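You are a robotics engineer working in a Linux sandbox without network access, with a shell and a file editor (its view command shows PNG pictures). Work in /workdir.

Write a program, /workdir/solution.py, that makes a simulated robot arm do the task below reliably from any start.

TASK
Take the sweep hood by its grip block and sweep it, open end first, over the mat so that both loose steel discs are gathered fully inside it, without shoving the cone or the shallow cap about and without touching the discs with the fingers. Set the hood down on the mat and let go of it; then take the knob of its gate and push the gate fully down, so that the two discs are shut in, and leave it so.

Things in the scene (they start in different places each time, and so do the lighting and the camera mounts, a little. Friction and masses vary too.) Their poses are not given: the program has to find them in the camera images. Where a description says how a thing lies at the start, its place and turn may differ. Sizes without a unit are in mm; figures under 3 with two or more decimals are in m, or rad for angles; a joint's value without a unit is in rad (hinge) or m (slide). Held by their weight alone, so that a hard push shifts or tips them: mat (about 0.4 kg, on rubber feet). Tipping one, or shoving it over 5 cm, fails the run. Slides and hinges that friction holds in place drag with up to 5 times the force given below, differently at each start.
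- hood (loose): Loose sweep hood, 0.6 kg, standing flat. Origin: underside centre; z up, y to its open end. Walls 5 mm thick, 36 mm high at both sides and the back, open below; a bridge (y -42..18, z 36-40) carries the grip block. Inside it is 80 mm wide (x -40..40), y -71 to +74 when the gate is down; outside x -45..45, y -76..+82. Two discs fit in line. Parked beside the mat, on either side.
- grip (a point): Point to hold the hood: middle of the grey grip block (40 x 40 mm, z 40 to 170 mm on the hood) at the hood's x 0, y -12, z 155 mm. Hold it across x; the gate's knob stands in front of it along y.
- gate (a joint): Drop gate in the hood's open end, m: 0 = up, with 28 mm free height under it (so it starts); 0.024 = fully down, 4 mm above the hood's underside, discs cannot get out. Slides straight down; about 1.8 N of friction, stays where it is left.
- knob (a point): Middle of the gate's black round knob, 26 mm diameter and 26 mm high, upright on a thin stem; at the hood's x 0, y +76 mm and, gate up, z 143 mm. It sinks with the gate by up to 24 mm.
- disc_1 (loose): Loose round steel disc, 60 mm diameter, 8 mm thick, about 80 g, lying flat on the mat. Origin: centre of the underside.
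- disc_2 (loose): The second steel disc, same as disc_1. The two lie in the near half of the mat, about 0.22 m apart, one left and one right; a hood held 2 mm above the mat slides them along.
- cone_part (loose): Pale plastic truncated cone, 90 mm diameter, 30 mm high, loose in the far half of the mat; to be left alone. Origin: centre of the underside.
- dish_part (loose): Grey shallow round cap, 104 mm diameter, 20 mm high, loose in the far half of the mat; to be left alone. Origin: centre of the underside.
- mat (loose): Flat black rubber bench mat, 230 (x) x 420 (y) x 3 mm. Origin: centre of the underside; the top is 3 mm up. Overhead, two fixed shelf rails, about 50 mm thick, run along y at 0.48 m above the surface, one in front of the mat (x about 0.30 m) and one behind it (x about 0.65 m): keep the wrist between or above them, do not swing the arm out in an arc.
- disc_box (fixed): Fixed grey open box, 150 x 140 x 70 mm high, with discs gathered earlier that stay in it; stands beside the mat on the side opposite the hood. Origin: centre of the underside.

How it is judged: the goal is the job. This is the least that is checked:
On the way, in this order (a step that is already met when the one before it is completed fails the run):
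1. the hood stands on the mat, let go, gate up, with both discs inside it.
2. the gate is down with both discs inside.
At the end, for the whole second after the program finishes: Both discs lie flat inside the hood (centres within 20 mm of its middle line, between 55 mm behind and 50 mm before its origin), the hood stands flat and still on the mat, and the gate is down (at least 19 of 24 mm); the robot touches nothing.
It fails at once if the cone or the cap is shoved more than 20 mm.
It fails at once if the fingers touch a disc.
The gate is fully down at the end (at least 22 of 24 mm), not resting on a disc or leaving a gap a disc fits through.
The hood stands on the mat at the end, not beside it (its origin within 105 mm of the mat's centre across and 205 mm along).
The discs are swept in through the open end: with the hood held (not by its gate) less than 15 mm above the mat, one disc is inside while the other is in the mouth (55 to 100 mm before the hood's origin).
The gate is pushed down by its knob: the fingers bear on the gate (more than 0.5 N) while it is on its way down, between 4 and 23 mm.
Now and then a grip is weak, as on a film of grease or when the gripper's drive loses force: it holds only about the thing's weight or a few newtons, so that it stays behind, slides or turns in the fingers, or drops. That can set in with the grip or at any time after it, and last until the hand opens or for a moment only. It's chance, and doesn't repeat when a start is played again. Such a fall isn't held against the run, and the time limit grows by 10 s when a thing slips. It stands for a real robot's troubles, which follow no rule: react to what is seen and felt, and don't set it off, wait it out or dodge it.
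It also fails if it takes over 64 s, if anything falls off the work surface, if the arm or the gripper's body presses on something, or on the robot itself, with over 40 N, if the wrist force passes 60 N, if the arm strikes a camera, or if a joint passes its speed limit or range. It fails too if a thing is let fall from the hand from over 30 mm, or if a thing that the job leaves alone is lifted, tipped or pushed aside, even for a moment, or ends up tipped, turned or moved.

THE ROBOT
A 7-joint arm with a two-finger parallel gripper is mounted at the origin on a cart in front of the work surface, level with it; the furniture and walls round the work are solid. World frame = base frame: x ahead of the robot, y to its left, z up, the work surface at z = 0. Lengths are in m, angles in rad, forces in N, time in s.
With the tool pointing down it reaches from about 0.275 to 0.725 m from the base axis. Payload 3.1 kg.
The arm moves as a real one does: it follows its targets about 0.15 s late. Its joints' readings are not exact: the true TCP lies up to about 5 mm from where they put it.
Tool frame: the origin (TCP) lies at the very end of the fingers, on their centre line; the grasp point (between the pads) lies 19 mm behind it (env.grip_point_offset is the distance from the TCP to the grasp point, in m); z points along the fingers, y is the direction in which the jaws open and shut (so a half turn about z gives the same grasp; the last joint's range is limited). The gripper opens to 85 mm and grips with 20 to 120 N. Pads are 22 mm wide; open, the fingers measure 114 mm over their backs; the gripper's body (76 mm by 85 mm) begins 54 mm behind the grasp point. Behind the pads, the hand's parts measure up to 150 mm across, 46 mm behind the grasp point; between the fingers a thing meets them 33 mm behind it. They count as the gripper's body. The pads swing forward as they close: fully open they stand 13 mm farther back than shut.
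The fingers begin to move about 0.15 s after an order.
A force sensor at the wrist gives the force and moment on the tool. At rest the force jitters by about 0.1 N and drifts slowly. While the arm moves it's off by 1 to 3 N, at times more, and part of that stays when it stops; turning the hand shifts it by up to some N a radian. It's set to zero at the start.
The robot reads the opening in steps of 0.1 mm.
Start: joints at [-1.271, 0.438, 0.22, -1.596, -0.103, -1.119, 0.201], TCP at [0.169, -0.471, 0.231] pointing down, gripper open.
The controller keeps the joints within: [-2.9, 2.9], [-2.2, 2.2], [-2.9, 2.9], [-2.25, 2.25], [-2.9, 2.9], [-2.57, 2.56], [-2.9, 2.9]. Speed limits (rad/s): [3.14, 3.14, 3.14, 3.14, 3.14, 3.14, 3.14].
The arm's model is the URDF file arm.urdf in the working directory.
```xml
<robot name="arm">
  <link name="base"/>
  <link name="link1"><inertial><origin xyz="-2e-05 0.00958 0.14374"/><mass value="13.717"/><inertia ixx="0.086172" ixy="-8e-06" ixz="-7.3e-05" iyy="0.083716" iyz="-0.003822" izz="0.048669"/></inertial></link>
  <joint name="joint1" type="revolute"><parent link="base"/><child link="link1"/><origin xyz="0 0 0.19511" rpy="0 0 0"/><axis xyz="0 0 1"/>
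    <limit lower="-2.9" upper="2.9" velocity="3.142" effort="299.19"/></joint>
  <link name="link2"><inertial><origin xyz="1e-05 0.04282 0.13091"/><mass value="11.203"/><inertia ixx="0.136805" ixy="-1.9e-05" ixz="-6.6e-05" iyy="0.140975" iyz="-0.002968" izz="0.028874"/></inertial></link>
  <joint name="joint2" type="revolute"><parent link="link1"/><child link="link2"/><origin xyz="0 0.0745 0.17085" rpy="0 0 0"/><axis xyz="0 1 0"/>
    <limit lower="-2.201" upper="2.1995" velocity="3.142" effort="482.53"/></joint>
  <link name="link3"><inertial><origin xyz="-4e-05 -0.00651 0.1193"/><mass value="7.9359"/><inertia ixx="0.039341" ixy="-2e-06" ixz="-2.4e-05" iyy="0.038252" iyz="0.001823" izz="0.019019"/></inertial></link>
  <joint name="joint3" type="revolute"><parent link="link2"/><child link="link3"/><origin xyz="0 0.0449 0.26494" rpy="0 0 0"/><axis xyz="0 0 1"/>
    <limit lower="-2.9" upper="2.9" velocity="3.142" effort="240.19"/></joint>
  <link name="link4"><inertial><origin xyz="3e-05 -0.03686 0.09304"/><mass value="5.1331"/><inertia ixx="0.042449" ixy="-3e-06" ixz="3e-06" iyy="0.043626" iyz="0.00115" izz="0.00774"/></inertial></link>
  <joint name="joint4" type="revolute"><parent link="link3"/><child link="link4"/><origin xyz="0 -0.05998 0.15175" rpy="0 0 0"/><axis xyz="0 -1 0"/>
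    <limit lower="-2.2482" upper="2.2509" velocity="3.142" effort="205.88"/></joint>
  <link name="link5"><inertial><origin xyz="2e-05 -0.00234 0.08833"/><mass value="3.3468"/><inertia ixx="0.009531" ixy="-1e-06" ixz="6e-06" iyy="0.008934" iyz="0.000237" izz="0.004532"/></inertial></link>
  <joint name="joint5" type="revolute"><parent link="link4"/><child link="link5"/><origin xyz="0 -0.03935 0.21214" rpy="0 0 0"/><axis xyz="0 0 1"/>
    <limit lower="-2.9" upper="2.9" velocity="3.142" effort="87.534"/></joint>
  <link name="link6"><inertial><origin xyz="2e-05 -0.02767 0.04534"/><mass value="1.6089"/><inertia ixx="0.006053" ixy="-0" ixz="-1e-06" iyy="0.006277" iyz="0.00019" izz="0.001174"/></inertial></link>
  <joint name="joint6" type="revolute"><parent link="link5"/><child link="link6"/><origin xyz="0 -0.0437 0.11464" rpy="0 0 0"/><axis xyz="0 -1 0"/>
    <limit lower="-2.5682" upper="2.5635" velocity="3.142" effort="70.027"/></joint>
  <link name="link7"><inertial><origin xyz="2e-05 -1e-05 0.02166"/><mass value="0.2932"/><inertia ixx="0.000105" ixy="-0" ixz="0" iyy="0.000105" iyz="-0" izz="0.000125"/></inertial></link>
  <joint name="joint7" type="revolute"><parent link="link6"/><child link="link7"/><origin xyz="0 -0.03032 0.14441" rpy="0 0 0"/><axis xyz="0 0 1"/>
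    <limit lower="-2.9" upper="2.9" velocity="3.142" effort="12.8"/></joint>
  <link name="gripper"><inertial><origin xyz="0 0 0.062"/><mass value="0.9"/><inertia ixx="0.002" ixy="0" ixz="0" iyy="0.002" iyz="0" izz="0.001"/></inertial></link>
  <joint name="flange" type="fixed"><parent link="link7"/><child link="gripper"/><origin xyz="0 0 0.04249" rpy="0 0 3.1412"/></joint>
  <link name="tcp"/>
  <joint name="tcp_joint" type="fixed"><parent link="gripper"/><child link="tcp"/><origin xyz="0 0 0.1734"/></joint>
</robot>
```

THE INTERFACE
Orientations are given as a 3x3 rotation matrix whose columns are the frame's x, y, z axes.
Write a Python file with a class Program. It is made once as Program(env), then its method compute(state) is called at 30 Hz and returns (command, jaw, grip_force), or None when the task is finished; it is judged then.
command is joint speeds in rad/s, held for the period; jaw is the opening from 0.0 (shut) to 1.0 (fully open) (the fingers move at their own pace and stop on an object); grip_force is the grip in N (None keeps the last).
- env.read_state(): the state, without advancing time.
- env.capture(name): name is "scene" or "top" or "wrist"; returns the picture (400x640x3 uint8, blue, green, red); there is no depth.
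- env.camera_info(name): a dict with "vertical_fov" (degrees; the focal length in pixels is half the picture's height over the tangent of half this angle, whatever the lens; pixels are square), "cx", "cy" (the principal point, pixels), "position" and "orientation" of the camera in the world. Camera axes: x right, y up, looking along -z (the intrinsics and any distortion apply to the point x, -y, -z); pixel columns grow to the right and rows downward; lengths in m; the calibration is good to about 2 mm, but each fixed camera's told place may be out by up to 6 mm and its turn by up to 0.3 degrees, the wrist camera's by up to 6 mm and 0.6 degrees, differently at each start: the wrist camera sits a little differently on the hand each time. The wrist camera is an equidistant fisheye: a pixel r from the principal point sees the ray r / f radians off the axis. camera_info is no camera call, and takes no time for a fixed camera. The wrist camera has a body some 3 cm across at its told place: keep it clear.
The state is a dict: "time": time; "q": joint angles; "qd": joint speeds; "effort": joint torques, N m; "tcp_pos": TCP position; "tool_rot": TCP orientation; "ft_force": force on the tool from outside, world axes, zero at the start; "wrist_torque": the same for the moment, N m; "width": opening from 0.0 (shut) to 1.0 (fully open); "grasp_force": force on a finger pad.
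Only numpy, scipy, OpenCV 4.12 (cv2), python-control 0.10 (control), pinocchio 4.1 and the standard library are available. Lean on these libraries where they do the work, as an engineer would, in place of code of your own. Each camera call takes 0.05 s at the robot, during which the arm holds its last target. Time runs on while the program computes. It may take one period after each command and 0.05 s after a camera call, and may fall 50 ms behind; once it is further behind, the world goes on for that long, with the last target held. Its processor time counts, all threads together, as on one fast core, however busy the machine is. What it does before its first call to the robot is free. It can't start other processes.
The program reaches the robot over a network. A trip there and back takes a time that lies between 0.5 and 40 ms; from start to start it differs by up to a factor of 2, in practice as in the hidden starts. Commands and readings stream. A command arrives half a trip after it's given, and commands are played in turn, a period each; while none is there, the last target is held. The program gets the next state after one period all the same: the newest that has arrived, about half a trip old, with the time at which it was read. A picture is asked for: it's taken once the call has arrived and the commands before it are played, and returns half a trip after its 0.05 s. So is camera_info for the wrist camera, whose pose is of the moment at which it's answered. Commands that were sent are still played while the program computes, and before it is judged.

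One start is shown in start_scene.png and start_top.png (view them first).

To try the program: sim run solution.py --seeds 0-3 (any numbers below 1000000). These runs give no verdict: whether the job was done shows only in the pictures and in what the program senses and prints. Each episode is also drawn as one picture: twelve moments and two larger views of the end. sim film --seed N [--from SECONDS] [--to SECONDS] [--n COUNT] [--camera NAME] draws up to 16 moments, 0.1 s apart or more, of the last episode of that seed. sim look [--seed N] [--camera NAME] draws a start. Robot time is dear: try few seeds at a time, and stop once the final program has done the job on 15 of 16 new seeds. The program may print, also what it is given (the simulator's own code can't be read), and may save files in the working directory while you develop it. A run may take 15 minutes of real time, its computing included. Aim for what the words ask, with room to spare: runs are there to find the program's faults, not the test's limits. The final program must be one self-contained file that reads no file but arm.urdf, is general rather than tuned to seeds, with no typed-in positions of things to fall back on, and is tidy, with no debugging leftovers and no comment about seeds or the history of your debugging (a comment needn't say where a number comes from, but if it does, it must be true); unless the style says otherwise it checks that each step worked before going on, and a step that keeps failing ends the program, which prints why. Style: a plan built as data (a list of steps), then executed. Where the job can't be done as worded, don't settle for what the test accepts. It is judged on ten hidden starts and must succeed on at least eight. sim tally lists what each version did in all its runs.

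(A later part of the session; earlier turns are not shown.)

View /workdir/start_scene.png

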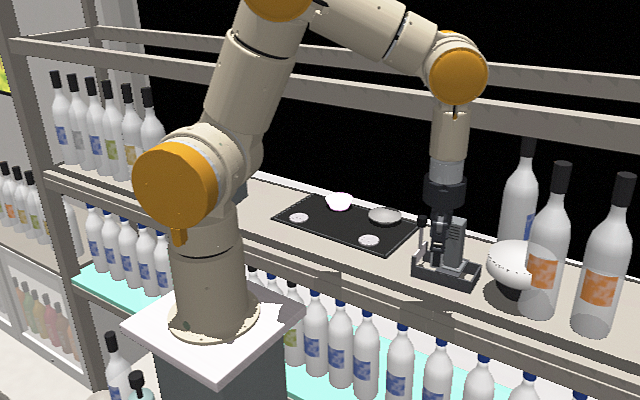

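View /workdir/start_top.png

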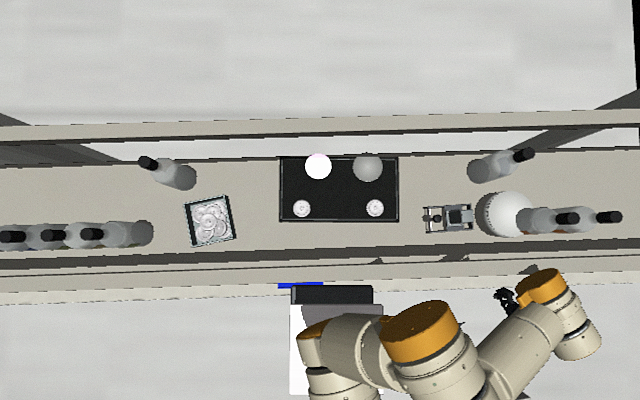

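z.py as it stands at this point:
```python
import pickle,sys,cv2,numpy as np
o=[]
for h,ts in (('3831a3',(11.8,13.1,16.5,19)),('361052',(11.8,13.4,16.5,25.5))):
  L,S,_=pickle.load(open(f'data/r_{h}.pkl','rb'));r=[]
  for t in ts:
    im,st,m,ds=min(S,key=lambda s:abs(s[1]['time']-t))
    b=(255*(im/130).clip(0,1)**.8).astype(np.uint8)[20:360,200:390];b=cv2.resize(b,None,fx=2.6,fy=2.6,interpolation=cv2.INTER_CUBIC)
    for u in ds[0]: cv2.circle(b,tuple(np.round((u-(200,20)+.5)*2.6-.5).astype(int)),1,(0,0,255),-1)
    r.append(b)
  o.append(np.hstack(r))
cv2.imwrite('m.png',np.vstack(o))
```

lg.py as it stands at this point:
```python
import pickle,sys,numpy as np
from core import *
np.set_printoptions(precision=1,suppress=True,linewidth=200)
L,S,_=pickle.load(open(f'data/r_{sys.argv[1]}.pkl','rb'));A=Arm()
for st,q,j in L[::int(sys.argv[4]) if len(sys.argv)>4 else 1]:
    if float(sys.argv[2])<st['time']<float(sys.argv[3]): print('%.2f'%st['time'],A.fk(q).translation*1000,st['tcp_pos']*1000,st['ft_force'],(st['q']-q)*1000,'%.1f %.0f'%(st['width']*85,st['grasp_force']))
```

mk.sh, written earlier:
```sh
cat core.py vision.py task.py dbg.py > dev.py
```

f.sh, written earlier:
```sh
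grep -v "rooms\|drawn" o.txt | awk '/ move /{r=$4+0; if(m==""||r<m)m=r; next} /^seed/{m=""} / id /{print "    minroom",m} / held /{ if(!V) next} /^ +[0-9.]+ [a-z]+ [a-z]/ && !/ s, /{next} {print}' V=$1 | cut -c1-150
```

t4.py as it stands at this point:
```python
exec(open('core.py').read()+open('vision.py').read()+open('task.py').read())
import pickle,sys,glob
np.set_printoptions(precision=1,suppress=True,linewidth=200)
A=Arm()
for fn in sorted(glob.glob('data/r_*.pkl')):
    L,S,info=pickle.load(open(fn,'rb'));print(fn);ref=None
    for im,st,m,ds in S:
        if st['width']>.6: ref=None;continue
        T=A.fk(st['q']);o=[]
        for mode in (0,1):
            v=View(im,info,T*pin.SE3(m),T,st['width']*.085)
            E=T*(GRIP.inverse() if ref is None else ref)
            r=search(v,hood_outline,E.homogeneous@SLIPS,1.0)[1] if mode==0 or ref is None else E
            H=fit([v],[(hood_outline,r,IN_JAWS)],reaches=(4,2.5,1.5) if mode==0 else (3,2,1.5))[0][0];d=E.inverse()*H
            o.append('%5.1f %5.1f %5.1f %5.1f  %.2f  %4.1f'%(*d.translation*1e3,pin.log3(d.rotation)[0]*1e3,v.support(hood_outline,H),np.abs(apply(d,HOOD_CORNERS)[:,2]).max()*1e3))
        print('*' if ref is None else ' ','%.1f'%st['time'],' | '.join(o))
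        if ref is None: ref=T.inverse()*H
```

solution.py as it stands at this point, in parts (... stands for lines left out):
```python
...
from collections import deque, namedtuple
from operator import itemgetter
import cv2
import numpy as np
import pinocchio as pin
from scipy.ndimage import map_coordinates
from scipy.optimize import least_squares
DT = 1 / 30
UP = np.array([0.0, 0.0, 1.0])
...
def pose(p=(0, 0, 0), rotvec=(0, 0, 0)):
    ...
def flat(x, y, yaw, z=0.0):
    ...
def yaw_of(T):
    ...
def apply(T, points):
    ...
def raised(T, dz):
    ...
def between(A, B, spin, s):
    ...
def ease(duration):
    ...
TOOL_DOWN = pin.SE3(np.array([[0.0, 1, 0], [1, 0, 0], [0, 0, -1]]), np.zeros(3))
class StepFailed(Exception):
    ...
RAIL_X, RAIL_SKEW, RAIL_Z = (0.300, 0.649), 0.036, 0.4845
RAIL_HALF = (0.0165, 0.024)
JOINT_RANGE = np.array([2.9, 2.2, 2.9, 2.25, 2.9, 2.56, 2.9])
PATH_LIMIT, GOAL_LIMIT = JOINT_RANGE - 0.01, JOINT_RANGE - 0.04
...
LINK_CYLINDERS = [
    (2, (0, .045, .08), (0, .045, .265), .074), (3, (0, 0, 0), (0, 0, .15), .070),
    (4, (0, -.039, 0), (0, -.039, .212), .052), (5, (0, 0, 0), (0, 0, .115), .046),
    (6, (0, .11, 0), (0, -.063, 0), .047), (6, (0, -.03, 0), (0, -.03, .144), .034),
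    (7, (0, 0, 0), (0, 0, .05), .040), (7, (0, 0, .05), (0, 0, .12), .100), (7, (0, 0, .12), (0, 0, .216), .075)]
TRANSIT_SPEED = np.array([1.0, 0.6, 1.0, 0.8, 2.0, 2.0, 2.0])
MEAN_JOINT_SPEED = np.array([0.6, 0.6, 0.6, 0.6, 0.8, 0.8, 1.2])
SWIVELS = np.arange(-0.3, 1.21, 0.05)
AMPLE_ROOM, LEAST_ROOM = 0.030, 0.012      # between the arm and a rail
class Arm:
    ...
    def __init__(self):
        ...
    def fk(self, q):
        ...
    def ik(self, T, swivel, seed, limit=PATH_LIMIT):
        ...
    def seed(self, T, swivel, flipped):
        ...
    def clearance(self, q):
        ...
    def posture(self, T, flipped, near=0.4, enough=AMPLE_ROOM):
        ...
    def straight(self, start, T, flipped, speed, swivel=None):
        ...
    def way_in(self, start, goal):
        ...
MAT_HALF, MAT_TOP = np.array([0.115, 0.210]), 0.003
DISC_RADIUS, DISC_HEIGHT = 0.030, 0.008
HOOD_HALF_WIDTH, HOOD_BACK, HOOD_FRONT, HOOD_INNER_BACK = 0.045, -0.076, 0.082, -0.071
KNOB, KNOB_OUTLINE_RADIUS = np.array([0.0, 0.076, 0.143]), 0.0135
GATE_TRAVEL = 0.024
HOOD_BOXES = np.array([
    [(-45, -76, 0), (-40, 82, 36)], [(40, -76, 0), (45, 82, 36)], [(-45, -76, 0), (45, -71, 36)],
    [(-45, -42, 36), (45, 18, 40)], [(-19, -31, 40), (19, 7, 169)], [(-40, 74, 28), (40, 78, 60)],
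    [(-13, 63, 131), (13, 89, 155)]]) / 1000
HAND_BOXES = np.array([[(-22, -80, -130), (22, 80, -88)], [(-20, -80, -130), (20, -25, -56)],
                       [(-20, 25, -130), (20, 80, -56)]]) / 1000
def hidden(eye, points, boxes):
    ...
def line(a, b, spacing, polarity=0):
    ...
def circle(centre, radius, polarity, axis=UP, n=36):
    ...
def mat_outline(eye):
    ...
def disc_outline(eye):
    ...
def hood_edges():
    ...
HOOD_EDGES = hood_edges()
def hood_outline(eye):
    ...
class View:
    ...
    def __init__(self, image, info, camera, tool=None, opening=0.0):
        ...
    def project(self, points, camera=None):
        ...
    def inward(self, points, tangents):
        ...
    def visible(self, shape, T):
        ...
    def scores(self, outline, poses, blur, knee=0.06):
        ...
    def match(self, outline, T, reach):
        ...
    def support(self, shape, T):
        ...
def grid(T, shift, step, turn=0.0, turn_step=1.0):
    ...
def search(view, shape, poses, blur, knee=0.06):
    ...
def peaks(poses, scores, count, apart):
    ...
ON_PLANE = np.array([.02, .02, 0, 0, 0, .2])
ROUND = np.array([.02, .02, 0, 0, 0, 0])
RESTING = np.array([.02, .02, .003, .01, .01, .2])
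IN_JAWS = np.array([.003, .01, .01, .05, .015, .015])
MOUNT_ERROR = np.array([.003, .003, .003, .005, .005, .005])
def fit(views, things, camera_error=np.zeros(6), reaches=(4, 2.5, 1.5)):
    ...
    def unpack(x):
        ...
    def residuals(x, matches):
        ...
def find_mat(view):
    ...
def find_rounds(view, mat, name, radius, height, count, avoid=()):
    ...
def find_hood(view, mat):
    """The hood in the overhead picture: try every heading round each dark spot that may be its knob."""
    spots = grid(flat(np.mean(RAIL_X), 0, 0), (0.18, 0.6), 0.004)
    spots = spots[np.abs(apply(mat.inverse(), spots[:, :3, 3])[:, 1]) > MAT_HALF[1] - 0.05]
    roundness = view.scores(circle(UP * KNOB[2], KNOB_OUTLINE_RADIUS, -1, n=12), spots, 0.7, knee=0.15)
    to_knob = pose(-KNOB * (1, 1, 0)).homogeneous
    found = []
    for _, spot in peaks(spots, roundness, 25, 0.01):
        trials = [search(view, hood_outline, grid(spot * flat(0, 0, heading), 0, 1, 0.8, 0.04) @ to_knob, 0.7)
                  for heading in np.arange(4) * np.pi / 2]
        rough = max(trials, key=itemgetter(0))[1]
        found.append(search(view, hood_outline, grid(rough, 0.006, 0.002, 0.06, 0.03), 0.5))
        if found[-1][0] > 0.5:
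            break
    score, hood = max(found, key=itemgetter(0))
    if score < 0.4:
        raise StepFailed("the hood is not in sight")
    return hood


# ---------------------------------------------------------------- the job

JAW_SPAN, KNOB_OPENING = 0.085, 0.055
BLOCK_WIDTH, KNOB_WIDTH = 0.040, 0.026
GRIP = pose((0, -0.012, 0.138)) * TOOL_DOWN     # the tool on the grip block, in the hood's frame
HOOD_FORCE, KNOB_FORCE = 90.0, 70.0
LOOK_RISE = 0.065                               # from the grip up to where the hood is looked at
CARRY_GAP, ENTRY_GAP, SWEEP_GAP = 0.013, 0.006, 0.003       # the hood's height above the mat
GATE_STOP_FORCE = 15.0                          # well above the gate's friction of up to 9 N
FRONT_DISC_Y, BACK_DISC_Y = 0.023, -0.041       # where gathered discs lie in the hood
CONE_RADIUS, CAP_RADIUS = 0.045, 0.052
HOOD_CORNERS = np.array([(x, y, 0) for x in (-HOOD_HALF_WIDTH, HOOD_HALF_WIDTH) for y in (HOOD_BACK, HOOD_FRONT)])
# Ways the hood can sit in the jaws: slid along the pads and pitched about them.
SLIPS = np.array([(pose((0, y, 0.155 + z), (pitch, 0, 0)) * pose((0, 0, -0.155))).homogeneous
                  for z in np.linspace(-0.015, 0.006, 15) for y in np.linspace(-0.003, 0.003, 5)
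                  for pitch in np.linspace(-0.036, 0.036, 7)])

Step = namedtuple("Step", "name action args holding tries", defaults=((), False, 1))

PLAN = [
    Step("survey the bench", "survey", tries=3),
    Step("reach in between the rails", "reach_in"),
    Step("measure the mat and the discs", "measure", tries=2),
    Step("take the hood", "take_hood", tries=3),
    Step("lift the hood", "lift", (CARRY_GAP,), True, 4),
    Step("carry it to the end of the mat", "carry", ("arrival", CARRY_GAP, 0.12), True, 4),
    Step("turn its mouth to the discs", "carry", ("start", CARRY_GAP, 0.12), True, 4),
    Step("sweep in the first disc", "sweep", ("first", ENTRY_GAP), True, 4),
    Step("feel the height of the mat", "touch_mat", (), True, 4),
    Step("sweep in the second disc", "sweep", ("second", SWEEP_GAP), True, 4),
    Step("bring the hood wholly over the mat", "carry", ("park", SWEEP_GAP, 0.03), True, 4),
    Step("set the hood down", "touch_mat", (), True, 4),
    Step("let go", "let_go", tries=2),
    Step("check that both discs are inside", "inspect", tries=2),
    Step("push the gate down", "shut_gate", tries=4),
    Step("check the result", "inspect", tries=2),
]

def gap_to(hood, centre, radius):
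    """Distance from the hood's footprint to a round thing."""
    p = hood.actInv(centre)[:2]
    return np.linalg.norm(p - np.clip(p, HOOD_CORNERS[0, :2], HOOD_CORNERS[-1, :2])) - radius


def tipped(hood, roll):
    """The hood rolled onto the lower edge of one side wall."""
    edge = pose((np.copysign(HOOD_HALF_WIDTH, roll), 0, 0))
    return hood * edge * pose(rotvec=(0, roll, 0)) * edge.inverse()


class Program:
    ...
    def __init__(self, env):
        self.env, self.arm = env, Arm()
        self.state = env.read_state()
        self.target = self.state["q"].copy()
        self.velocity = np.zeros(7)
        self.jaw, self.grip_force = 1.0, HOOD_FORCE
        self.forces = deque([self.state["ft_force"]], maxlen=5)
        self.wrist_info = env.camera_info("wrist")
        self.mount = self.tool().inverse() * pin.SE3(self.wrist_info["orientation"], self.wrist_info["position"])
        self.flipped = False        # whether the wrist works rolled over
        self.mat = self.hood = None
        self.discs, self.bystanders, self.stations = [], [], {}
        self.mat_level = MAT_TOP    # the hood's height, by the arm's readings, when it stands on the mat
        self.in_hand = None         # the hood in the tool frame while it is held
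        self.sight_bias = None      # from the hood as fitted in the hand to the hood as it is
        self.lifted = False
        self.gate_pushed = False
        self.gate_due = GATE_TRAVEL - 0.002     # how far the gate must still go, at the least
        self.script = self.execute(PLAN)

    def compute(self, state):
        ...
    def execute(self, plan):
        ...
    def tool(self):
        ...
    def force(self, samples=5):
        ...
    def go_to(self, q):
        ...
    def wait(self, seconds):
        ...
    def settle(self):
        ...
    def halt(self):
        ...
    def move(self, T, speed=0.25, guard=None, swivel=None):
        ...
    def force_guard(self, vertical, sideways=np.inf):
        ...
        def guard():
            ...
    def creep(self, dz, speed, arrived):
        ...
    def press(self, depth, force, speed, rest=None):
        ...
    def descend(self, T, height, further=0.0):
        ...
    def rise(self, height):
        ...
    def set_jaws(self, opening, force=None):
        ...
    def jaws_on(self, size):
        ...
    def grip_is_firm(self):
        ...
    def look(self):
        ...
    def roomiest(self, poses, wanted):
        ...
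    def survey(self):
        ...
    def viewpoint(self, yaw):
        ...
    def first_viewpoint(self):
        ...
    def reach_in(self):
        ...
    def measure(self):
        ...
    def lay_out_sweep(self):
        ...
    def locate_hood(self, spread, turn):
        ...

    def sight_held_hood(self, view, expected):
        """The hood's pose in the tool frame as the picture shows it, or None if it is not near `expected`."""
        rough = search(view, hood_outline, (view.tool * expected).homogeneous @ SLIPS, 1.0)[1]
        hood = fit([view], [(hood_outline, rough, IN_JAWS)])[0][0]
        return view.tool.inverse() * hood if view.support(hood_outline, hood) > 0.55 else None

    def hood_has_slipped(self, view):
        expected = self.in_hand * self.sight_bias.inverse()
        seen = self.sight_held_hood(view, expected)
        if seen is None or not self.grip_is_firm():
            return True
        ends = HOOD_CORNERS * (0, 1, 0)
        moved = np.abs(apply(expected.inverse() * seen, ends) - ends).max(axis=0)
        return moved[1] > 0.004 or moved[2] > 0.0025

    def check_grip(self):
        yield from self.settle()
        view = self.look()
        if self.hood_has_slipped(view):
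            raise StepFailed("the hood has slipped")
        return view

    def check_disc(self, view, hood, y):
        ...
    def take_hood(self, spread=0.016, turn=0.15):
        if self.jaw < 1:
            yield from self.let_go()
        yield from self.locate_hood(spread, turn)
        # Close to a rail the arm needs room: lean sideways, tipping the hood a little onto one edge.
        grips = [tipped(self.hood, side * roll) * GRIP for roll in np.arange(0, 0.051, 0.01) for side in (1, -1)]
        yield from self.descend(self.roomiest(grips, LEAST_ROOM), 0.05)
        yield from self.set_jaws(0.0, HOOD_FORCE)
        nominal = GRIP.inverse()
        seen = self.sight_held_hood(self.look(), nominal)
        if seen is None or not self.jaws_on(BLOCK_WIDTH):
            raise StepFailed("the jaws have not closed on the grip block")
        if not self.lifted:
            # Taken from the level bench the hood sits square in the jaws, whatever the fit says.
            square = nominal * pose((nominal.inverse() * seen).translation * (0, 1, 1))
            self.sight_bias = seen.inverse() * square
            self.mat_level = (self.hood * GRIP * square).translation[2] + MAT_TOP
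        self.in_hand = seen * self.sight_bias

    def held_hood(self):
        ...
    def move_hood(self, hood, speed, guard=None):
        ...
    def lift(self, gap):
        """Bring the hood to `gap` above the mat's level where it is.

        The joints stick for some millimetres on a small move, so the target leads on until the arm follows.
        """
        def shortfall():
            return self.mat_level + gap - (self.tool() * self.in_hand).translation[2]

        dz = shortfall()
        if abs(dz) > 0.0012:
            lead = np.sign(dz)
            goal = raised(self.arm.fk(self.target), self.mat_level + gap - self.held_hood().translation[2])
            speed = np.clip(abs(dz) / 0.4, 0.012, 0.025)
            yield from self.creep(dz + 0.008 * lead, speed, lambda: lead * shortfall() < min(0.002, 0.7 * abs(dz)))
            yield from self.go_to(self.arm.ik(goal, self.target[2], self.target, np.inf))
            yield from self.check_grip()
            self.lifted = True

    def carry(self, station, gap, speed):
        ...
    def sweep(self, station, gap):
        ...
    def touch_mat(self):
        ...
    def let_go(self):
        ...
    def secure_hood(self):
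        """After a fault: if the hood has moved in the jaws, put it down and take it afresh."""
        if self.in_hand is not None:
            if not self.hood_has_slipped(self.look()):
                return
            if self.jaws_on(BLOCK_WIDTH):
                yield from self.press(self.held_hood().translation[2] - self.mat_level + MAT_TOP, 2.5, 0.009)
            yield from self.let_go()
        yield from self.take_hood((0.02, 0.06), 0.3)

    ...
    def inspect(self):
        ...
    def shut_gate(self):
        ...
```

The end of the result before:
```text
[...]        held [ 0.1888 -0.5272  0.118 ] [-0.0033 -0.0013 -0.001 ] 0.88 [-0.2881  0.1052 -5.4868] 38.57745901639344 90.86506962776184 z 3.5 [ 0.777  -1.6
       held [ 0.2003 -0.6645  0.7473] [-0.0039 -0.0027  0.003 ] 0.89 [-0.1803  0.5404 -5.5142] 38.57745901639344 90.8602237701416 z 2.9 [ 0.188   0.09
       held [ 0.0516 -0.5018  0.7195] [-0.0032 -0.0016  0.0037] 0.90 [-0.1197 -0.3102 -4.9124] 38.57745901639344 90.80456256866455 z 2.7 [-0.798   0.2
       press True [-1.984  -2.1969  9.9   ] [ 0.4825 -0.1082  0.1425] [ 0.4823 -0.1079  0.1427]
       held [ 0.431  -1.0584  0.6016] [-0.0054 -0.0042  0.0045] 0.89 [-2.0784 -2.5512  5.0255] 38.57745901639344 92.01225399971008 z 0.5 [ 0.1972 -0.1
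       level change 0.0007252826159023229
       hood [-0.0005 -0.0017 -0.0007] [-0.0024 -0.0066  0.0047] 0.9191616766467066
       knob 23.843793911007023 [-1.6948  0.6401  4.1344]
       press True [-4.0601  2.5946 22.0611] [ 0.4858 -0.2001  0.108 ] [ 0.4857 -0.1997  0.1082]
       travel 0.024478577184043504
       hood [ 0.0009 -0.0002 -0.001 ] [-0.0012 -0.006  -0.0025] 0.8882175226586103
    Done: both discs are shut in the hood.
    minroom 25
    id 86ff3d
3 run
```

```bash
cd /workdir; sed -i "s/for h,ts in .*/for h,ts in (('86ff3d',(10.5,11.7,16.9,21.5)),('86ff3d',(23.4,24.7,29.0,31))):/" z.py; python3 z.py; python3 -c "
import pickle;L,S,_=pickle.load(open('data/r_86ff3d.pkl','rb'));print([round(s[1]['time'],1) for s in S])"; python3 lg.py 86ff3d 22.3 24.8 3
```

View /workdir/m.png

```text
[4.7, 6.5, 8.2, 10.4, 11.7, 12.4, 13.8, 16.9, 17.0, 20.9, 23.4, 24.7, 24.7, 28.5, 30.9, 32.1, 32.9, 33.8, 35.7, 37.6, 38.7, 42.4, 43.3, 44.6, 46.6, 47.8, 56.3, 57.4]
22.35 [451.2 271.  140.1] [451.7 268.7 153.2] [ 0.1 -0.3 -0.1] [ -6.4 -22.   -0.5   9.3  22.5  25.3 -16.9] 85.0 0
22.45 [451.2 271.  139.6] [450.7 269.4 143.4] [ 0.   0.1 -0.2] [-3.5 -6.1 -0.5  2.7  9.   9.8 -6.8] 85.0 0
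22.55 [451.2 271.  139.6] [450.7 270.2 140. ] [ 0.3  0.1 -0.6] [-1.5 -0.3 -0.5  0.5  2.8  2.8 -2. ] 85.0 0
22.65 [451.2 271.  139.6] [451.3 270.8 139.9] [ 0.2 -0.1  0.2] [-0.5 -0.3 -0.5  0.6  1.1  0.7 -0.4] 85.0 0
22.75 [451.2 271.  139.6] [451.3 270.8 139.7] [ 0.1 -0.2 -0. ] [-0.2 -0.2 -0.5  0.2  0.5  0.1  0.1] 85.0 0
22.85 [451.2 271.  139.6] [451.2 270.9 139.7] [ 0.1 -0.2  0. ] [-0.1 -0.2 -0.5 -0.   0.3 -0.1  0.2] 85.0 0
22.95 [451.2 271.  139.6] [451.2 270.8 139.6] [ 0.2 -0.   0. ] [-0.1 -0.2 -0.5 -0.1  0.2 -0.1  0.2] 75.1 0
23.05 [451.2 271.  139.6] [451.2 270.8 139.6] [ 0.  -0.1  0. ] [-0.1 -0.2 -0.5 -0.2  0.2 -0.1  0.2] 61.2 0
23.15 [451.2 271.  139.6] [451.2 270.8 139.6] [ 0.  -0.   0.2] [-0.1 -0.2 -0.5 -0.2  0.2 -0.2  0.2] 46.3 0
23.25 [451.2 271.  139.6] [451.5 271.2 139.9] [-0.1  0.4 10.4] [-0.  -0.8 -0.3 -0.1  0.3 -1.  -0.6] 38.6 92
23.35 [451.2 271.  139.6] [451.7 271.3 139.9] [0.8 1.  6.6] [-0.  -0.6 -0.3  0.3  0.3 -1.1 -0.1] 38.6 92
23.58 [451.2 271.  141.3] [451.7 271.3 139.9] [0.7 1.1 6.1] [ 0.2  2.3 -0.3 -0.8 -2.4 -4.   2. ] 38.6 92
23.68 [451.2 271.  143.8] [451.7 271.3 139.9] [0.6 1.  6.3] [ 0.6  6.6 -0.3 -2.4 -6.5 -8.3  5.1] 38.6 92
23.78 [451.2 271.  146.3] [451.7 271.3 139.9] [0.7 0.8 6.3] [  1.   10.8  -0.3  -4.1 -10.6 -12.7   7.9] 38.6 92
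23.88 [451.2 271.  148.8] [451.2 271.  140.1] [ 2.8  0.9 -3.2] [  1.3  14.5  -0.6  -6.2 -13.4 -15.8   7.3] 38.6 91
23.98 [451.2 271.  151.3] [448.  270.1 142.4] [-0.3 -0.4 -5.3] [  1.7  14.1  -0.6  -8.8 -10.5 -10.8   7.2] 38.6 91
24.08 [451.2 271.  153.8] [448.8 270.8 146.5] [ 0.7 -0.2 -4.9] [  2.2  11.1  -0.6  -7.6  -9.  -10.5   6.6] 38.6 91
24.18 [451.2 271.  156.3] [450.  271.3 150.5] [ 0.4  0.  -5.2] [ 2.5  9.  -0.6 -5.5 -8.2 -9.6  6.1] 38.6 91
24.28 [451.2 271.  158.8] [450.  271.5 153.5] [ 0.  -0.3 -5.8] [ 2.9  8.  -0.7 -5.1 -7.5 -8.9  5.9] 38.5 91
24.38 [451.2 271.  155. ] [450.1 271.8 156.3] [-0.3  0.1 -5. ] [ 2.3 -2.7 -0.6  0.2  2.4  2.5 -1.3] 38.5 91
24.48 [451.2 271.  155. ] [450.1 271.8 156.2] [-0.5 -0.5 -5.8] [ 2.3 -2.5 -0.6  0.2  2.5  2.7 -1.3] 38.5 91
24.58 [451.2 271.  155. ] [450.5 272.  156.6] [ 0.4  0.  -4.6] [ 2.4 -3.1 -0.5  0.8  2.5  2.3 -1.3] 38.5 91
```

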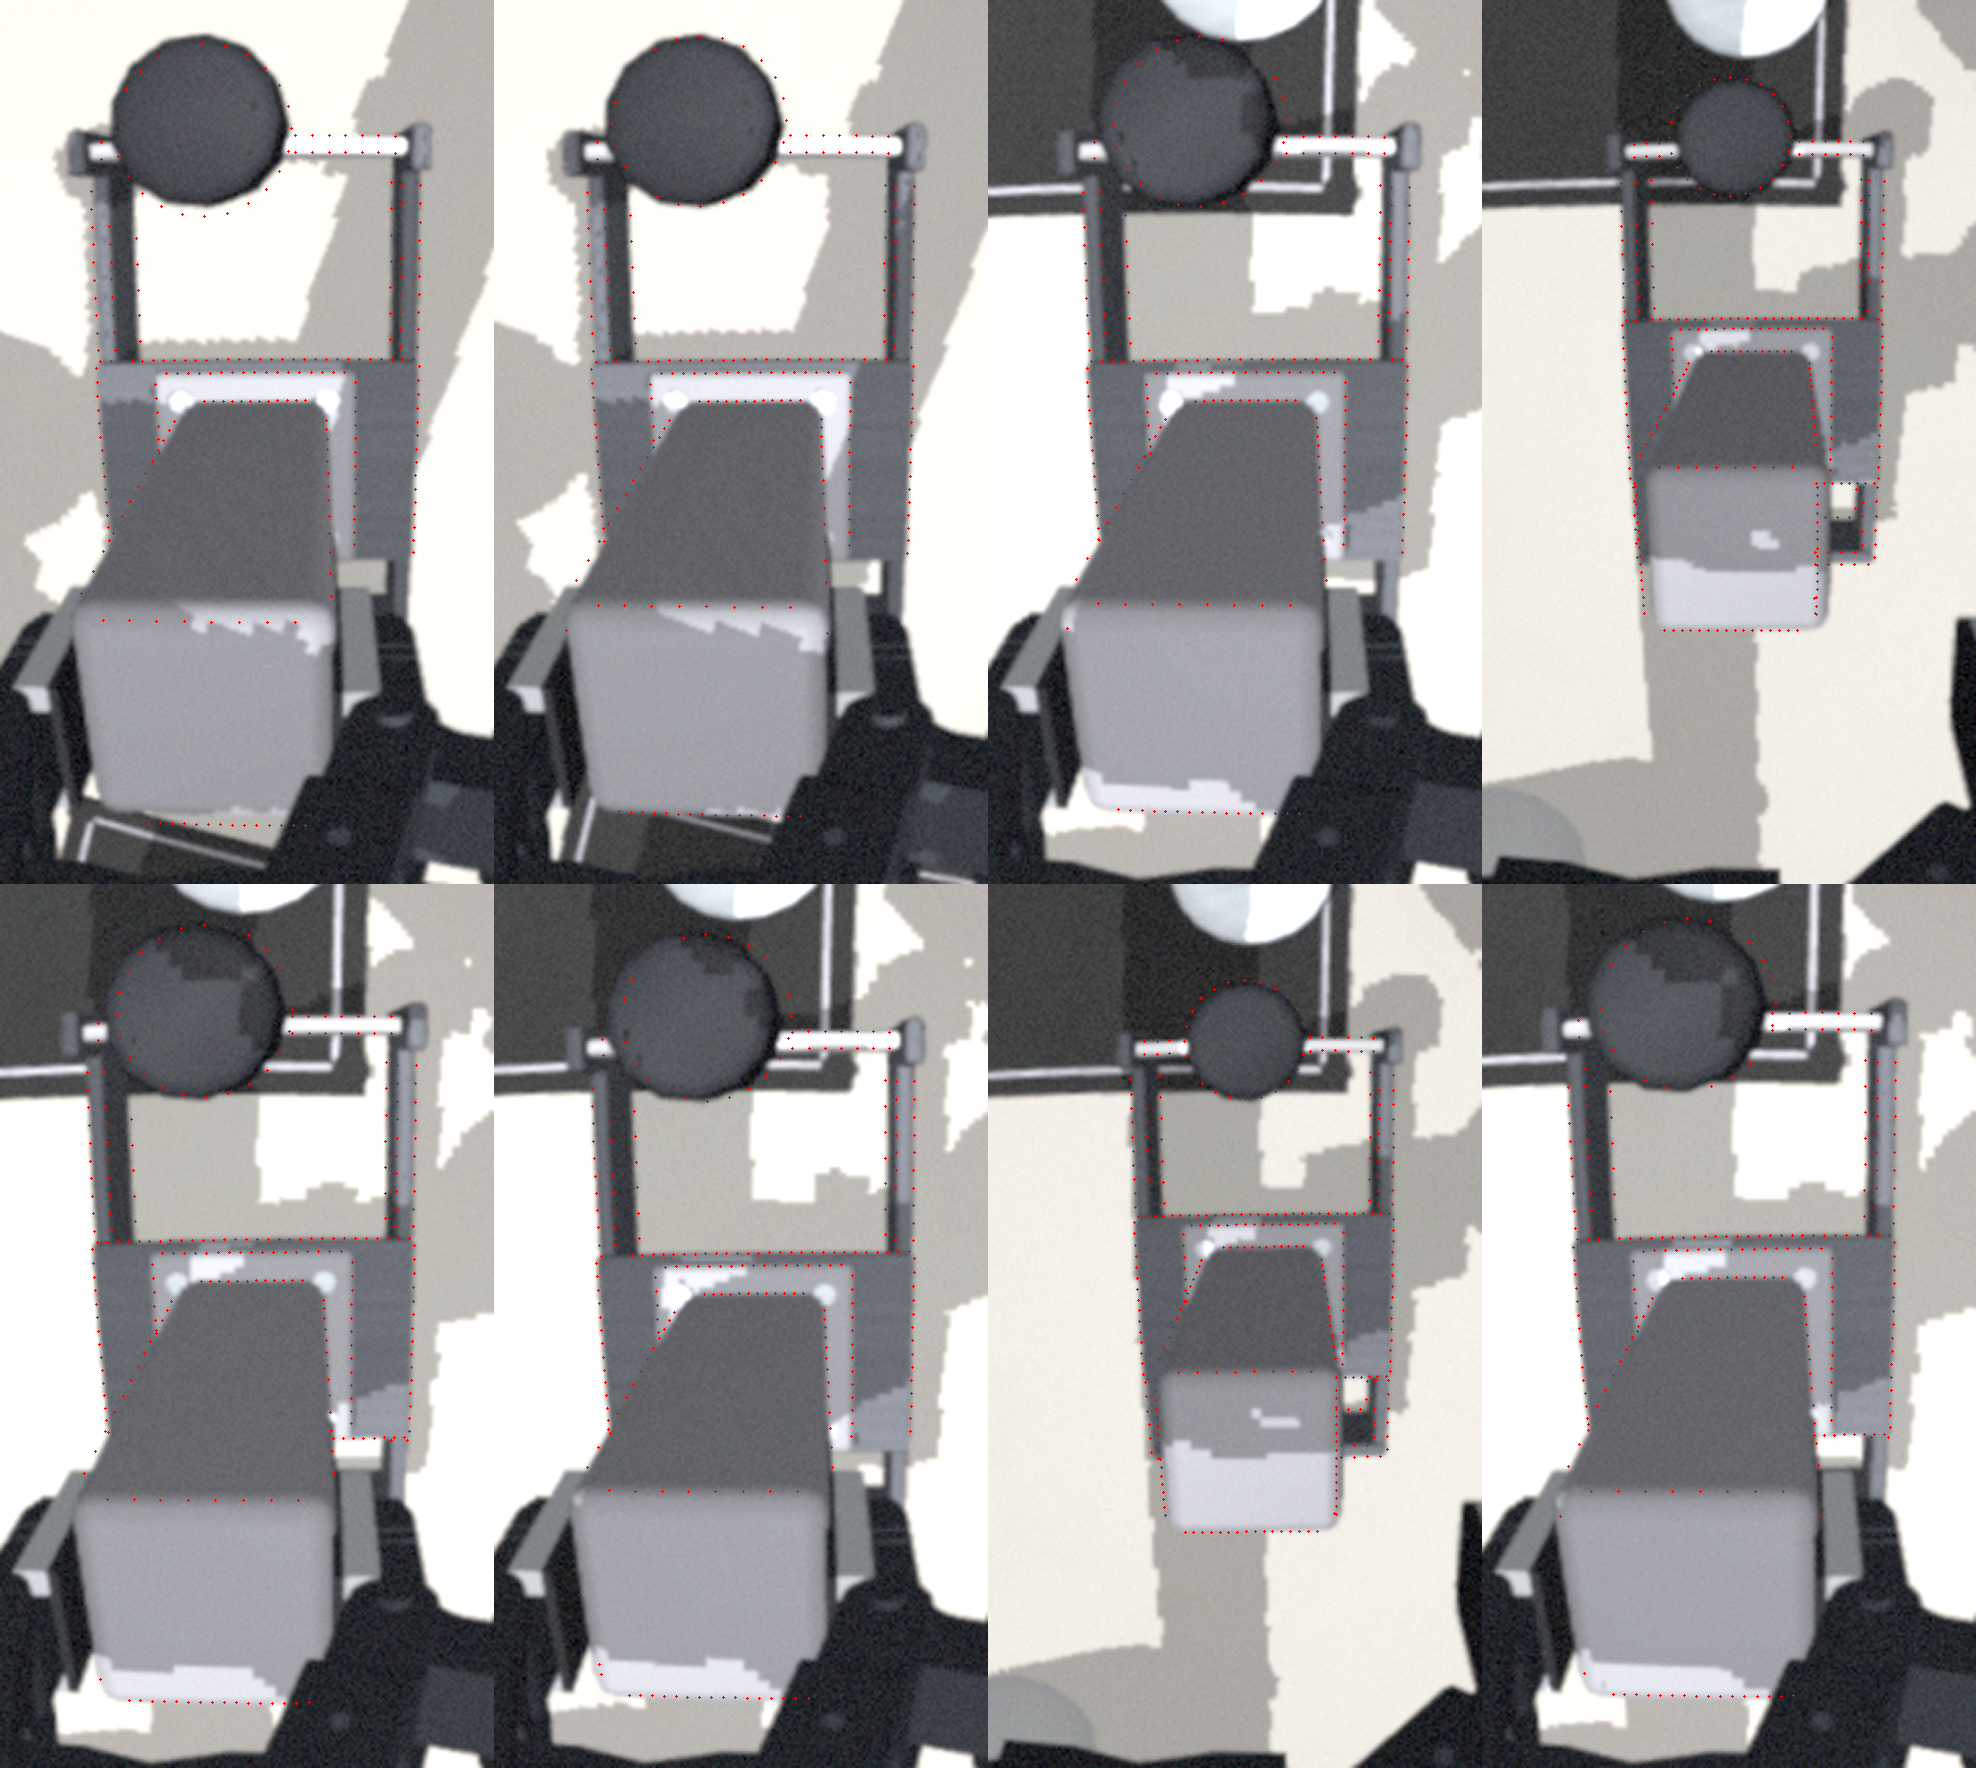

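```bash
cd /workdir; cat > t4.py <<'E'
exec(open('core.py').read()+open('vision.py').read()+open('task.py').read())
import pickle,sys,glob,time
A=Arm()
def slips(ys,zs,ps): return np.array([(pose((0, y, 0.155 + z), (p, 0, 0)) * pose((0, 0, -0.155))).homogeneous for z in zs for y in ys for p in ps])
FINE=slips(np.linspace(-.0015,.0015,7),np.linspace(-.0015,.0015,7),np.linspace(-.012,.012,7))
def m0(v,E): return fit([v],[(hood_outline,search(v,hood_outline,E.homogeneous@SLIPS,1.0)[1],IN_JAWS)])[0][0]
def m1(v,E):
    r=search(v,hood_outline,E.homogeneous@SLIPS,1.8)[1];r=search(v,hood_outline,r.homogeneous@FINE,.7)[1]
    return fit([v],[(hood_outline,r,IN_JAWS)],reaches=(3,2,1.5))[0][0]
def m2(v,E):
    P=E.homogeneous@SLIPS;o=v.visible(hood_outline,E);s=v.scores(o,P,1.2)
    c=[fit([v],[(hood_outline,T,IN_JAWS)])[0][0] for T in [E]+[pin.SE3(p) for p in P[np.argsort(-s)[:3]]]]
    return c[v.scores(o,np.array([T.homogeneous for T in c]),.5).argmax()]
ends=HOOD_CORNERS*(0,1,0);R=[[],[],[]];TT=np.zeros(3)
for fn in sorted(glob.glob('data/r_*.pkl')):
    L,S,info=pickle.load(open(fn,'rb'));ref=None
    for im,st,m,ds in S:
        if st['width']>.6: ref=None;continue
        T=A.fk(st['q']);o=[];new=[]
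        for k,f in enumerate((m0,m1,m2)):
            v=View(im,info,T*pin.SE3(m),T,st['width']*.085)
            E=T*(GRIP.inverse() if ref is None else ref[k]);t=time.time();H=f(v,E);TT[k]+=time.time()-t;d=E.inverse()*H;new.append(T.inverse()*H)
            mv=np.abs(apply(d,ends)-ends).max(0)*1e3;o.append((mv[1],mv[2],v.support(hood_outline,H)))
            if ref is not None and min(x[1] for x in o)<3: R[k].append(mv[2])
        if ref is None: ref=new
        elif max(x[1] for x in o)>1.6: print(fn[7:13],'%.1f'%st['time'],np.round(o,2).tolist())
print([np.percentile(r,[50,90,97]).round(2) for r in R],TT/len(R[0]),len(R[0]))
E
OMP_NUM_THREADS=1 python3 t4.py
```

```text
32c93e 26.1 [[1.32, 5.54, 0.89], [1.36, 5.53, 0.87], [1.33, 5.53, 0.89]]
32c93e 26.1 [[1.31, 5.55, 0.91], [1.37, 5.51, 0.91], [1.28, 5.41, 0.91]]
361052 11.8 [[1.7, 1.49, 0.88], [1.81, 1.72, 0.88], [1.7, 1.49, 0.88]]
361052 16.5 [[1.33, 1.66, 0.92], [1.2, 1.28, 0.92], [1.32, 1.61, 0.92]]
361052 17.5 [[1.31, 1.42, 0.91], [1.52, 1.78, 0.9], [1.32, 1.44, 0.92]]
361052 19.4 [[1.19, 1.76, 0.88], [1.09, 1.44, 0.88], [1.19, 1.76, 0.88]]
361052 20.9 [[2.14, 1.81, 0.88], [2.19, 2.08, 0.88], [2.14, 1.81, 0.88]]
361052 21.9 [[1.29, 1.73, 0.88], [1.27, 1.71, 0.88], [1.29, 1.72, 0.88]]
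361052 25.8 [[0.7, 1.66, 0.9], [0.69, 1.76, 0.9], [0.7, 1.66, 0.9]]
86ff3d 11.7 [[1.04, 2.21, 0.92], [0.01, 0.09, 0.91], [0.0, 0.36, 0.92]]
86ff3d 12.4 [[0.98, 2.08, 0.89], [0.04, 0.14, 0.89], [0.04, 0.04, 0.88]]
86ff3d 13.8 [[1.15, 2.12, 0.9], [0.11, 0.09, 0.9], [0.1, 0.08, 0.9]]
86ff3d 16.9 [[1.14, 2.91, 0.91], [0.06, 1.22, 0.9], [0.08, 1.08, 0.91]]
86ff3d 17.0 [[1.16, 2.86, 0.9], [0.11, 0.83, 0.9], [0.1, 0.83, 0.9]]
86ff3d 24.7 [[5.99, 5.13, 0.91], [5.9, 4.94, 0.91], [5.98, 5.12, 0.91]]
86ff3d 24.7 [[6.0, 5.11, 0.89], [5.89, 4.96, 0.91], [6.0, 5.11, 0.89]]
abadf0 21.1 [[6.0, 5.1, 0.9], [5.93, 5.13, 0.9], [6.04, 5.05, 0.9]]
dded3d 11.4 [[0.66, 14.09, 0.89], [0.67, 14.08, 0.89], [0.75, 13.84, 0.89]]
dded3d 11.5 [[0.71, 14.15, 0.89], [0.71, 14.12, 0.89], [0.79, 13.95, 0.89]]
dded3d 26.2 [[1.34, 1.75, 0.82], [1.32, 1.48, 0.82], [1.31, 1.57, 0.82]]
dded3d 26.9 [[1.42, 1.82, 0.81], [1.4, 1.55, 0.81], [1.4, 1.61, 0.81]]
dded3d 36.4 [[0.96, 1.67, 0.84], [0.92, 1.49, 0.84], [0.96, 1.67, 0.84]]
f66568 24.0 [[0.18, 6.21, 0.9], [0.25, 6.03, 0.89], [0.25, 5.73, 0.89]]
[array([0.57, 1.46, 1.82]), array([0.58, 1.32, 1.56]), array([0.52, 1.37, 1.61])] [0.05015464 0.06971777 0.10615102] 170
```

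```bash
cd /workdir; python3 - <<'E'
s=open('task.py').read()
a=s.index("# Ways the hood can sit");b=s.index("\nStep = ")
s=s[:a]+s[b:]
s=s.replace('''def tipped(''','''def slips(along, up, pitches):
    """Ways the hood can sit in the jaws, as 4x4 matrices: slid on the pads and pitched about them."""
    pads = pose((0, -0.012, 0.155))
    return np.array([(pads * pose((0, y, z), (pitch, 0, 0)) * pads.inverse()).homogeneous
                     for y in along for z in up for pitch in pitches])


COARSE_SLIPS = slips(np.linspace(-.003, .003, 5), np.linspace(-.015, .006, 15), np.linspace(-.036, .036, 7))
FINE_SLIPS = slips(np.linspace(-.0015, .0015, 7), np.linspace(-.0015, .0015, 7), np.linspace(-.012, .012, 7))


def slip_between(before, after):
    """How far the hood's ends have moved between two poses, in tolerances of 4 mm along and 2.5 mm up."""
    ends = HOOD_CORNERS * (0, 1, 0)
    return (np.abs(apply(before.inverse() * after, ends) - ends)[:, 1:] / (0.004, 0.0025)).max()


def tipped(''')
s=s.replace('''        rough = search(view, hood_outline, (view.tool * expected).homogeneous @ SLIPS, 1.0)[1]
        hood = fit([view], [(hood_outline, rough, IN_JAWS)])[0][0]
''','''        rough = search(view, hood_outline, (view.tool * expected).homogeneous @ COARSE_SLIPS, 1.8)[1]
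        rough = search(view, hood_outline, rough.homogeneous @ FINE_SLIPS, 0.7)[1]
        hood = fit([view], [(hood_outline, rough, IN_JAWS)], reaches=(3, 2, 1.5))[0][0]
''')
a=s.index("    def hood_has_slipped");b=s.index("    def check_grip")
s=s[:a]+'''    def measure_slip(self, view):
        """(slip in tolerances, the hood's pose in the tool frame now); the slip is infinite if the grip has gone."""
        seen = self.sight_held_hood(view, self.in_hand * self.sight_bias.inverse())
        if seen is None or not self.grip_is_firm():
            return np.inf, None
        return slip_between(self.in_hand, seen * self.sight_bias), seen * self.sight_bias

'''+s[b:]
s=s.replace("        if self.hood_has_slipped(view):","        if self.measure_slip(view)[0] > 1:")
s=s.replace('''        """After a fault: if the hood has moved in the jaws, put it down and take it afresh."""
        if self.in_hand is not None:
            if not self.hood_has_slipped(self.look()):
                return
''','''        """After a fault: allow once for a small shift in a firm grip, else put the hood down and take it afresh."""
        if self.in_hand is not None:
            slip, in_hand = self.measure_slip(self.look())
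            if slip <= 1:
                return
            if slip < 2.5 and not self.shifted:
                self.in_hand, self.shifted = in_hand, True
                return
''')
s=s.replace("        self.in_hand = seen * self.sight_bias\n","        self.in_hand, self.shifted = seen * self.sight_bias, False\n")
s=s.replace("        self.lifted = False\n","        self.shifted = False        # whether the hood has shifted in the present grip\n        self.lifted = False         # whether it has left its parking place\n")
s=s.replace("            self.lifted = True\n","        self.lifted = True\n").replace(", True, 4)",", True, 5)")
s=s.replace("        if abs(dz) > 0.0012:","        if abs(dz) > 0.0016:")
open('task.py','w').write(s)
E
sh mk.sh; awk 'length>120{print FILENAME": "FNR}' solution.py
cat dev.py - > emu.py <<'E'
_c=Program.compute;EV={}
_D=DBG
def DBG(*a):
    for k in ('sweep in the second','turn its','sweep in the first'):
        if k in str(a[0]) and k not in EV: EV[k]=float(a[0].split()[0])
    _D(*a)
def comp(s,st):
    r=_c(s,st)
    if r is None: return r
    t=st['time'];j=r[1]
    if 2.0<t-EV.get('turn its',99)<2.6 and j==0: j=.0402/.085
    if 2.9<t-EV.get('sweep in the second',99)<3.0 and j==0: j=.0400/.085
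    return r[0],j,r[2]
Program.compute=comp
E
sim run emu.py --seeds 107 > o.txt; sh f.sh 1 | grep -v "peak "
```

```text
seed 107: ran (59.64 s, 2.88 s of it while the program computed)
  peaks (forces smoothed over 0.04 s; joint_speed as a share of its limit): {'wrist_N': 21.88, 'joint_speed': 0.7}
  printed:
       hood [0.4507 0.3771 0.    ] 0.32999999999999996 0.008822980574857512 0.038423482251442834 True
       support [1.   0.78 0.87 0.88] [-0.0028 -0.0014  0.0055] [-0.0032 -0.0058 -0.0012]
       gap 0.049922924294406174 [0.461  0.1184 0.    ] [ 0.4754 -0.137   0.    ] -0.07084866730763309 -0.11591160950412868 slant 0.0
       hood [0.0014 0.0014 0.0017] [-0.0064  0.0049  0.0219] 0.948948948948949
       held [-0.836  -0.3776  3.3231] [0.0027 0.0034 0.0034] 0.86 [-1.6247  3.0775  5.6308] 38.57745901639344 93.00976395606995 z -2.7 [ 0.2804 -0.436
       held [ 0.2461 -1.3711 -2.3189] [-0.0121  0.0002  0.0041] 0.92 [-2.1115  3.2528 -4.7788] 38.57745901639344 90.97162127494812 z 14.3 [ 0.8229 -2.
    11.7 s, lift the hood: the hood has slipped
       held [ 0.1953 -1.3759 -2.2447] [-0.0127  0.0006  0.0026] 0.91 [-2.1115  3.2528 -4.7788] 38.57745901639344 90.97002983093262 z 14.4 [ 0.7874 -2.
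       held [ 0.1501 -5.6219 -0.9844] [-0.0349  0.0008  0.0028] 0.91 [-1.9893  3.9561 -4.7612] 38.464988290398125 90.78374147415161 z 12.6 [ 1.7028  1
    13.3 s, carry it to the end of the mat: the hood has slipped
       held [ 0.149  -5.609  -0.9568] [-0.035   0.0012  0.0032] 0.89 [-1.9893  3.9561 -4.7612] 38.464988290398125 90.78346967697144 z 12.7 [ 1.2256  0
       press True [-0.43   -2.2117 13.1776] [0.4538 0.246  0.1413] [0.4536 0.2459 0.1415]
       hood [-0.0009 -0.005   0.0006] [-0.0268  0.0019  0.0078] 0.9432835820895522
       held [-0.4955 -3.7921  0.1073] [-0.0298  0.0071  0.0032] 0.89 [-1.5304  3.3005  7.2484] 38.464988290398125 91.39101505279541 z -2.7 [-0.0859 -0
       held [ 0.1022 -0.0815 -0.058 ] [-0.0005 -0.0025 -0.002 ] 0.90 [-1.9214  4.073  -4.8585] 38.464988290398125 90.79615116119385 z 13.8 [ 1.0525 -1
       held [ 0.178  -0.1057 -0.1814] [ 0.0002 -0.0035  0.0002] 0.88 [-1.8596  3.6698 -4.8203] 38.464988290398125 90.81769108772278 z 12.8 [-0.2404  0
    25.2 s, turn its mouth to the discs: the grip has given way
       held [ -0.5373   0.9623 -17.2188] [0.0304 0.0047 0.0271] 0.90 [-1.0325  0.2161  0.2846] 37.22781030444964 90.92565536499023 z 14.9 [ 1.1251 -1.
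       press True [ 0.875  -1.2293 11.6732] [0.4536 0.2684 0.1588] [0.4536 0.2684 0.1588]
       hood [ 0.0002  0.0015 -0.0008] [0.0025 0.0276 0.032 ] 0.9459459459459459
       held [ 1.7784  1.0826 -0.7975] [ 0.0114 -0.0092  0.0153] 0.60 [-0.0261  0.8579  7.0364] 38.464988290398125 91.75929307937622 z -2.6 [-0.0144 -0
       held [ 0.6065 -0.3022  0.4601] [ 0.0004 -0.0125 -0.0083] 0.56 [-0.5329  0.0002 -4.9502] 38.464988290398125 90.66498041152954 z 13.8 [ 1.5067 -1
       held [-0.2734 -0.8834 -1.4005] [-0.0023 -0.0052 -0.005 ] 0.60 [-0.479  -0.3727 -4.6847] 38.464988290398125 90.67344546318054 z 13.6 [ 0.0225 -1
       held [-0.0496 -0.8054 -1.4223] [-0.0017 -0.0065 -0.0048] 0.57 [-0.4264 -0.1154 -4.9534] 38.464988290398125 90.69472789764404 z 5.2 [-1.1821  1.
       held [-0.1911 -0.8838 -1.707 ] [ 0.0007 -0.0055 -0.0022] 0.59 [ 0.061   0.1738 -5.3582] 38.464988290398125 90.68644523620605 z 5.9 [ 0.8163  0.
       disc [-1.7152 24.1259 -0.    ] 1.0 23
       press True [-0.2892  0.2174  9.0594] [0.4604 0.1531 0.1453] [0.4602 0.1529 0.1456]
       held [-0.0624 -0.6998 -1.666 ] [ 0.0018 -0.0047 -0.0012] 0.59 [-0.2039  0.324   3.6153] 38.464988290398125 91.75857067108154 z 0.0 [ 0.1067 -0.
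       level change 0.0003030110904560261
       held [-0.2982 -0.8599 -1.6456] [ 0.     -0.0074 -0.0057] 0.60 [ 0.0951  0.1197 -5.4169] 38.464988290398125 90.65904021263123 z 3.5 [-0.018  -1.
    40.8 s, sweep in the second disc: the grip has given way
       held [-2.1762 -5.3248 -1.5392] [-0.0287  0.0149 -0.0113] 0.89 [-0.1942 -0.2911 -4.7212] 38.35251756440281 91.80708646774292 z 3.1 [-1.0818 -0.2
       held [-0.1612 -0.1608  0.2884] [-0.0028  0.0025 -0.0003] 0.91 [-0.1068  0.3339 -4.9871] 38.35251756440281 91.81930303573608 z 2.9 [ 0.7744 -0.0
       disc [ 0.3986 18.17    0.    ] 1.0 21
       held [-0.2849  0.074  -0.1754] [0.0006 0.0029 0.0007] 0.88 [-0.2399 -0.4917 -5.242 ] 38.35251756440281 91.81971430778503 z 2.7 [-1.0673  0.3213
       press True [ 0.3274 -1.9469 12.1561] [ 0.485  -0.1108  0.1451] [ 0.4849 -0.1106  0.1452]
       held [ 0.1005 -0.2516  0.0889] [-0.0031  0.0006  0.0037] 0.88 [-0.0497 -2.406   6.9138] 38.35251756440281 93.41380834579468 z -1.8 [-0.0583 -0.
       level change -0.0016306559615182625
       hood [-0.0002 -0.0005 -0.0008] [-0.0002 -0.0078  0.0044] 0.9191616766467066
       disc [10.845  21.1172  0.    ] 1.0 18
       disc [  9.9718 -37.5043   0.    ] 1.0 17
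       knob 23.843793911007023 [-1.6664  0.8429  4.0797]
       press True [-3.2465  2.5365 20.6389] [ 0.4882 -0.2009  0.1089] [ 0.4882 -0.2005  0.1091]
       travel 0.023687308559898756
       hood [ 0.0008 -0.0001 -0.0007] [-0.001  -0.0061  0.0002] 0.9003021148036254
       disc [10.8626 21.004   0.    ] 1.0 18
       disc [  9.7838 -37.5267   0.    ] 1.0 17
    Done: both discs are shut in the hood.
    minroom 26
    id 86ff3d
1 run
```

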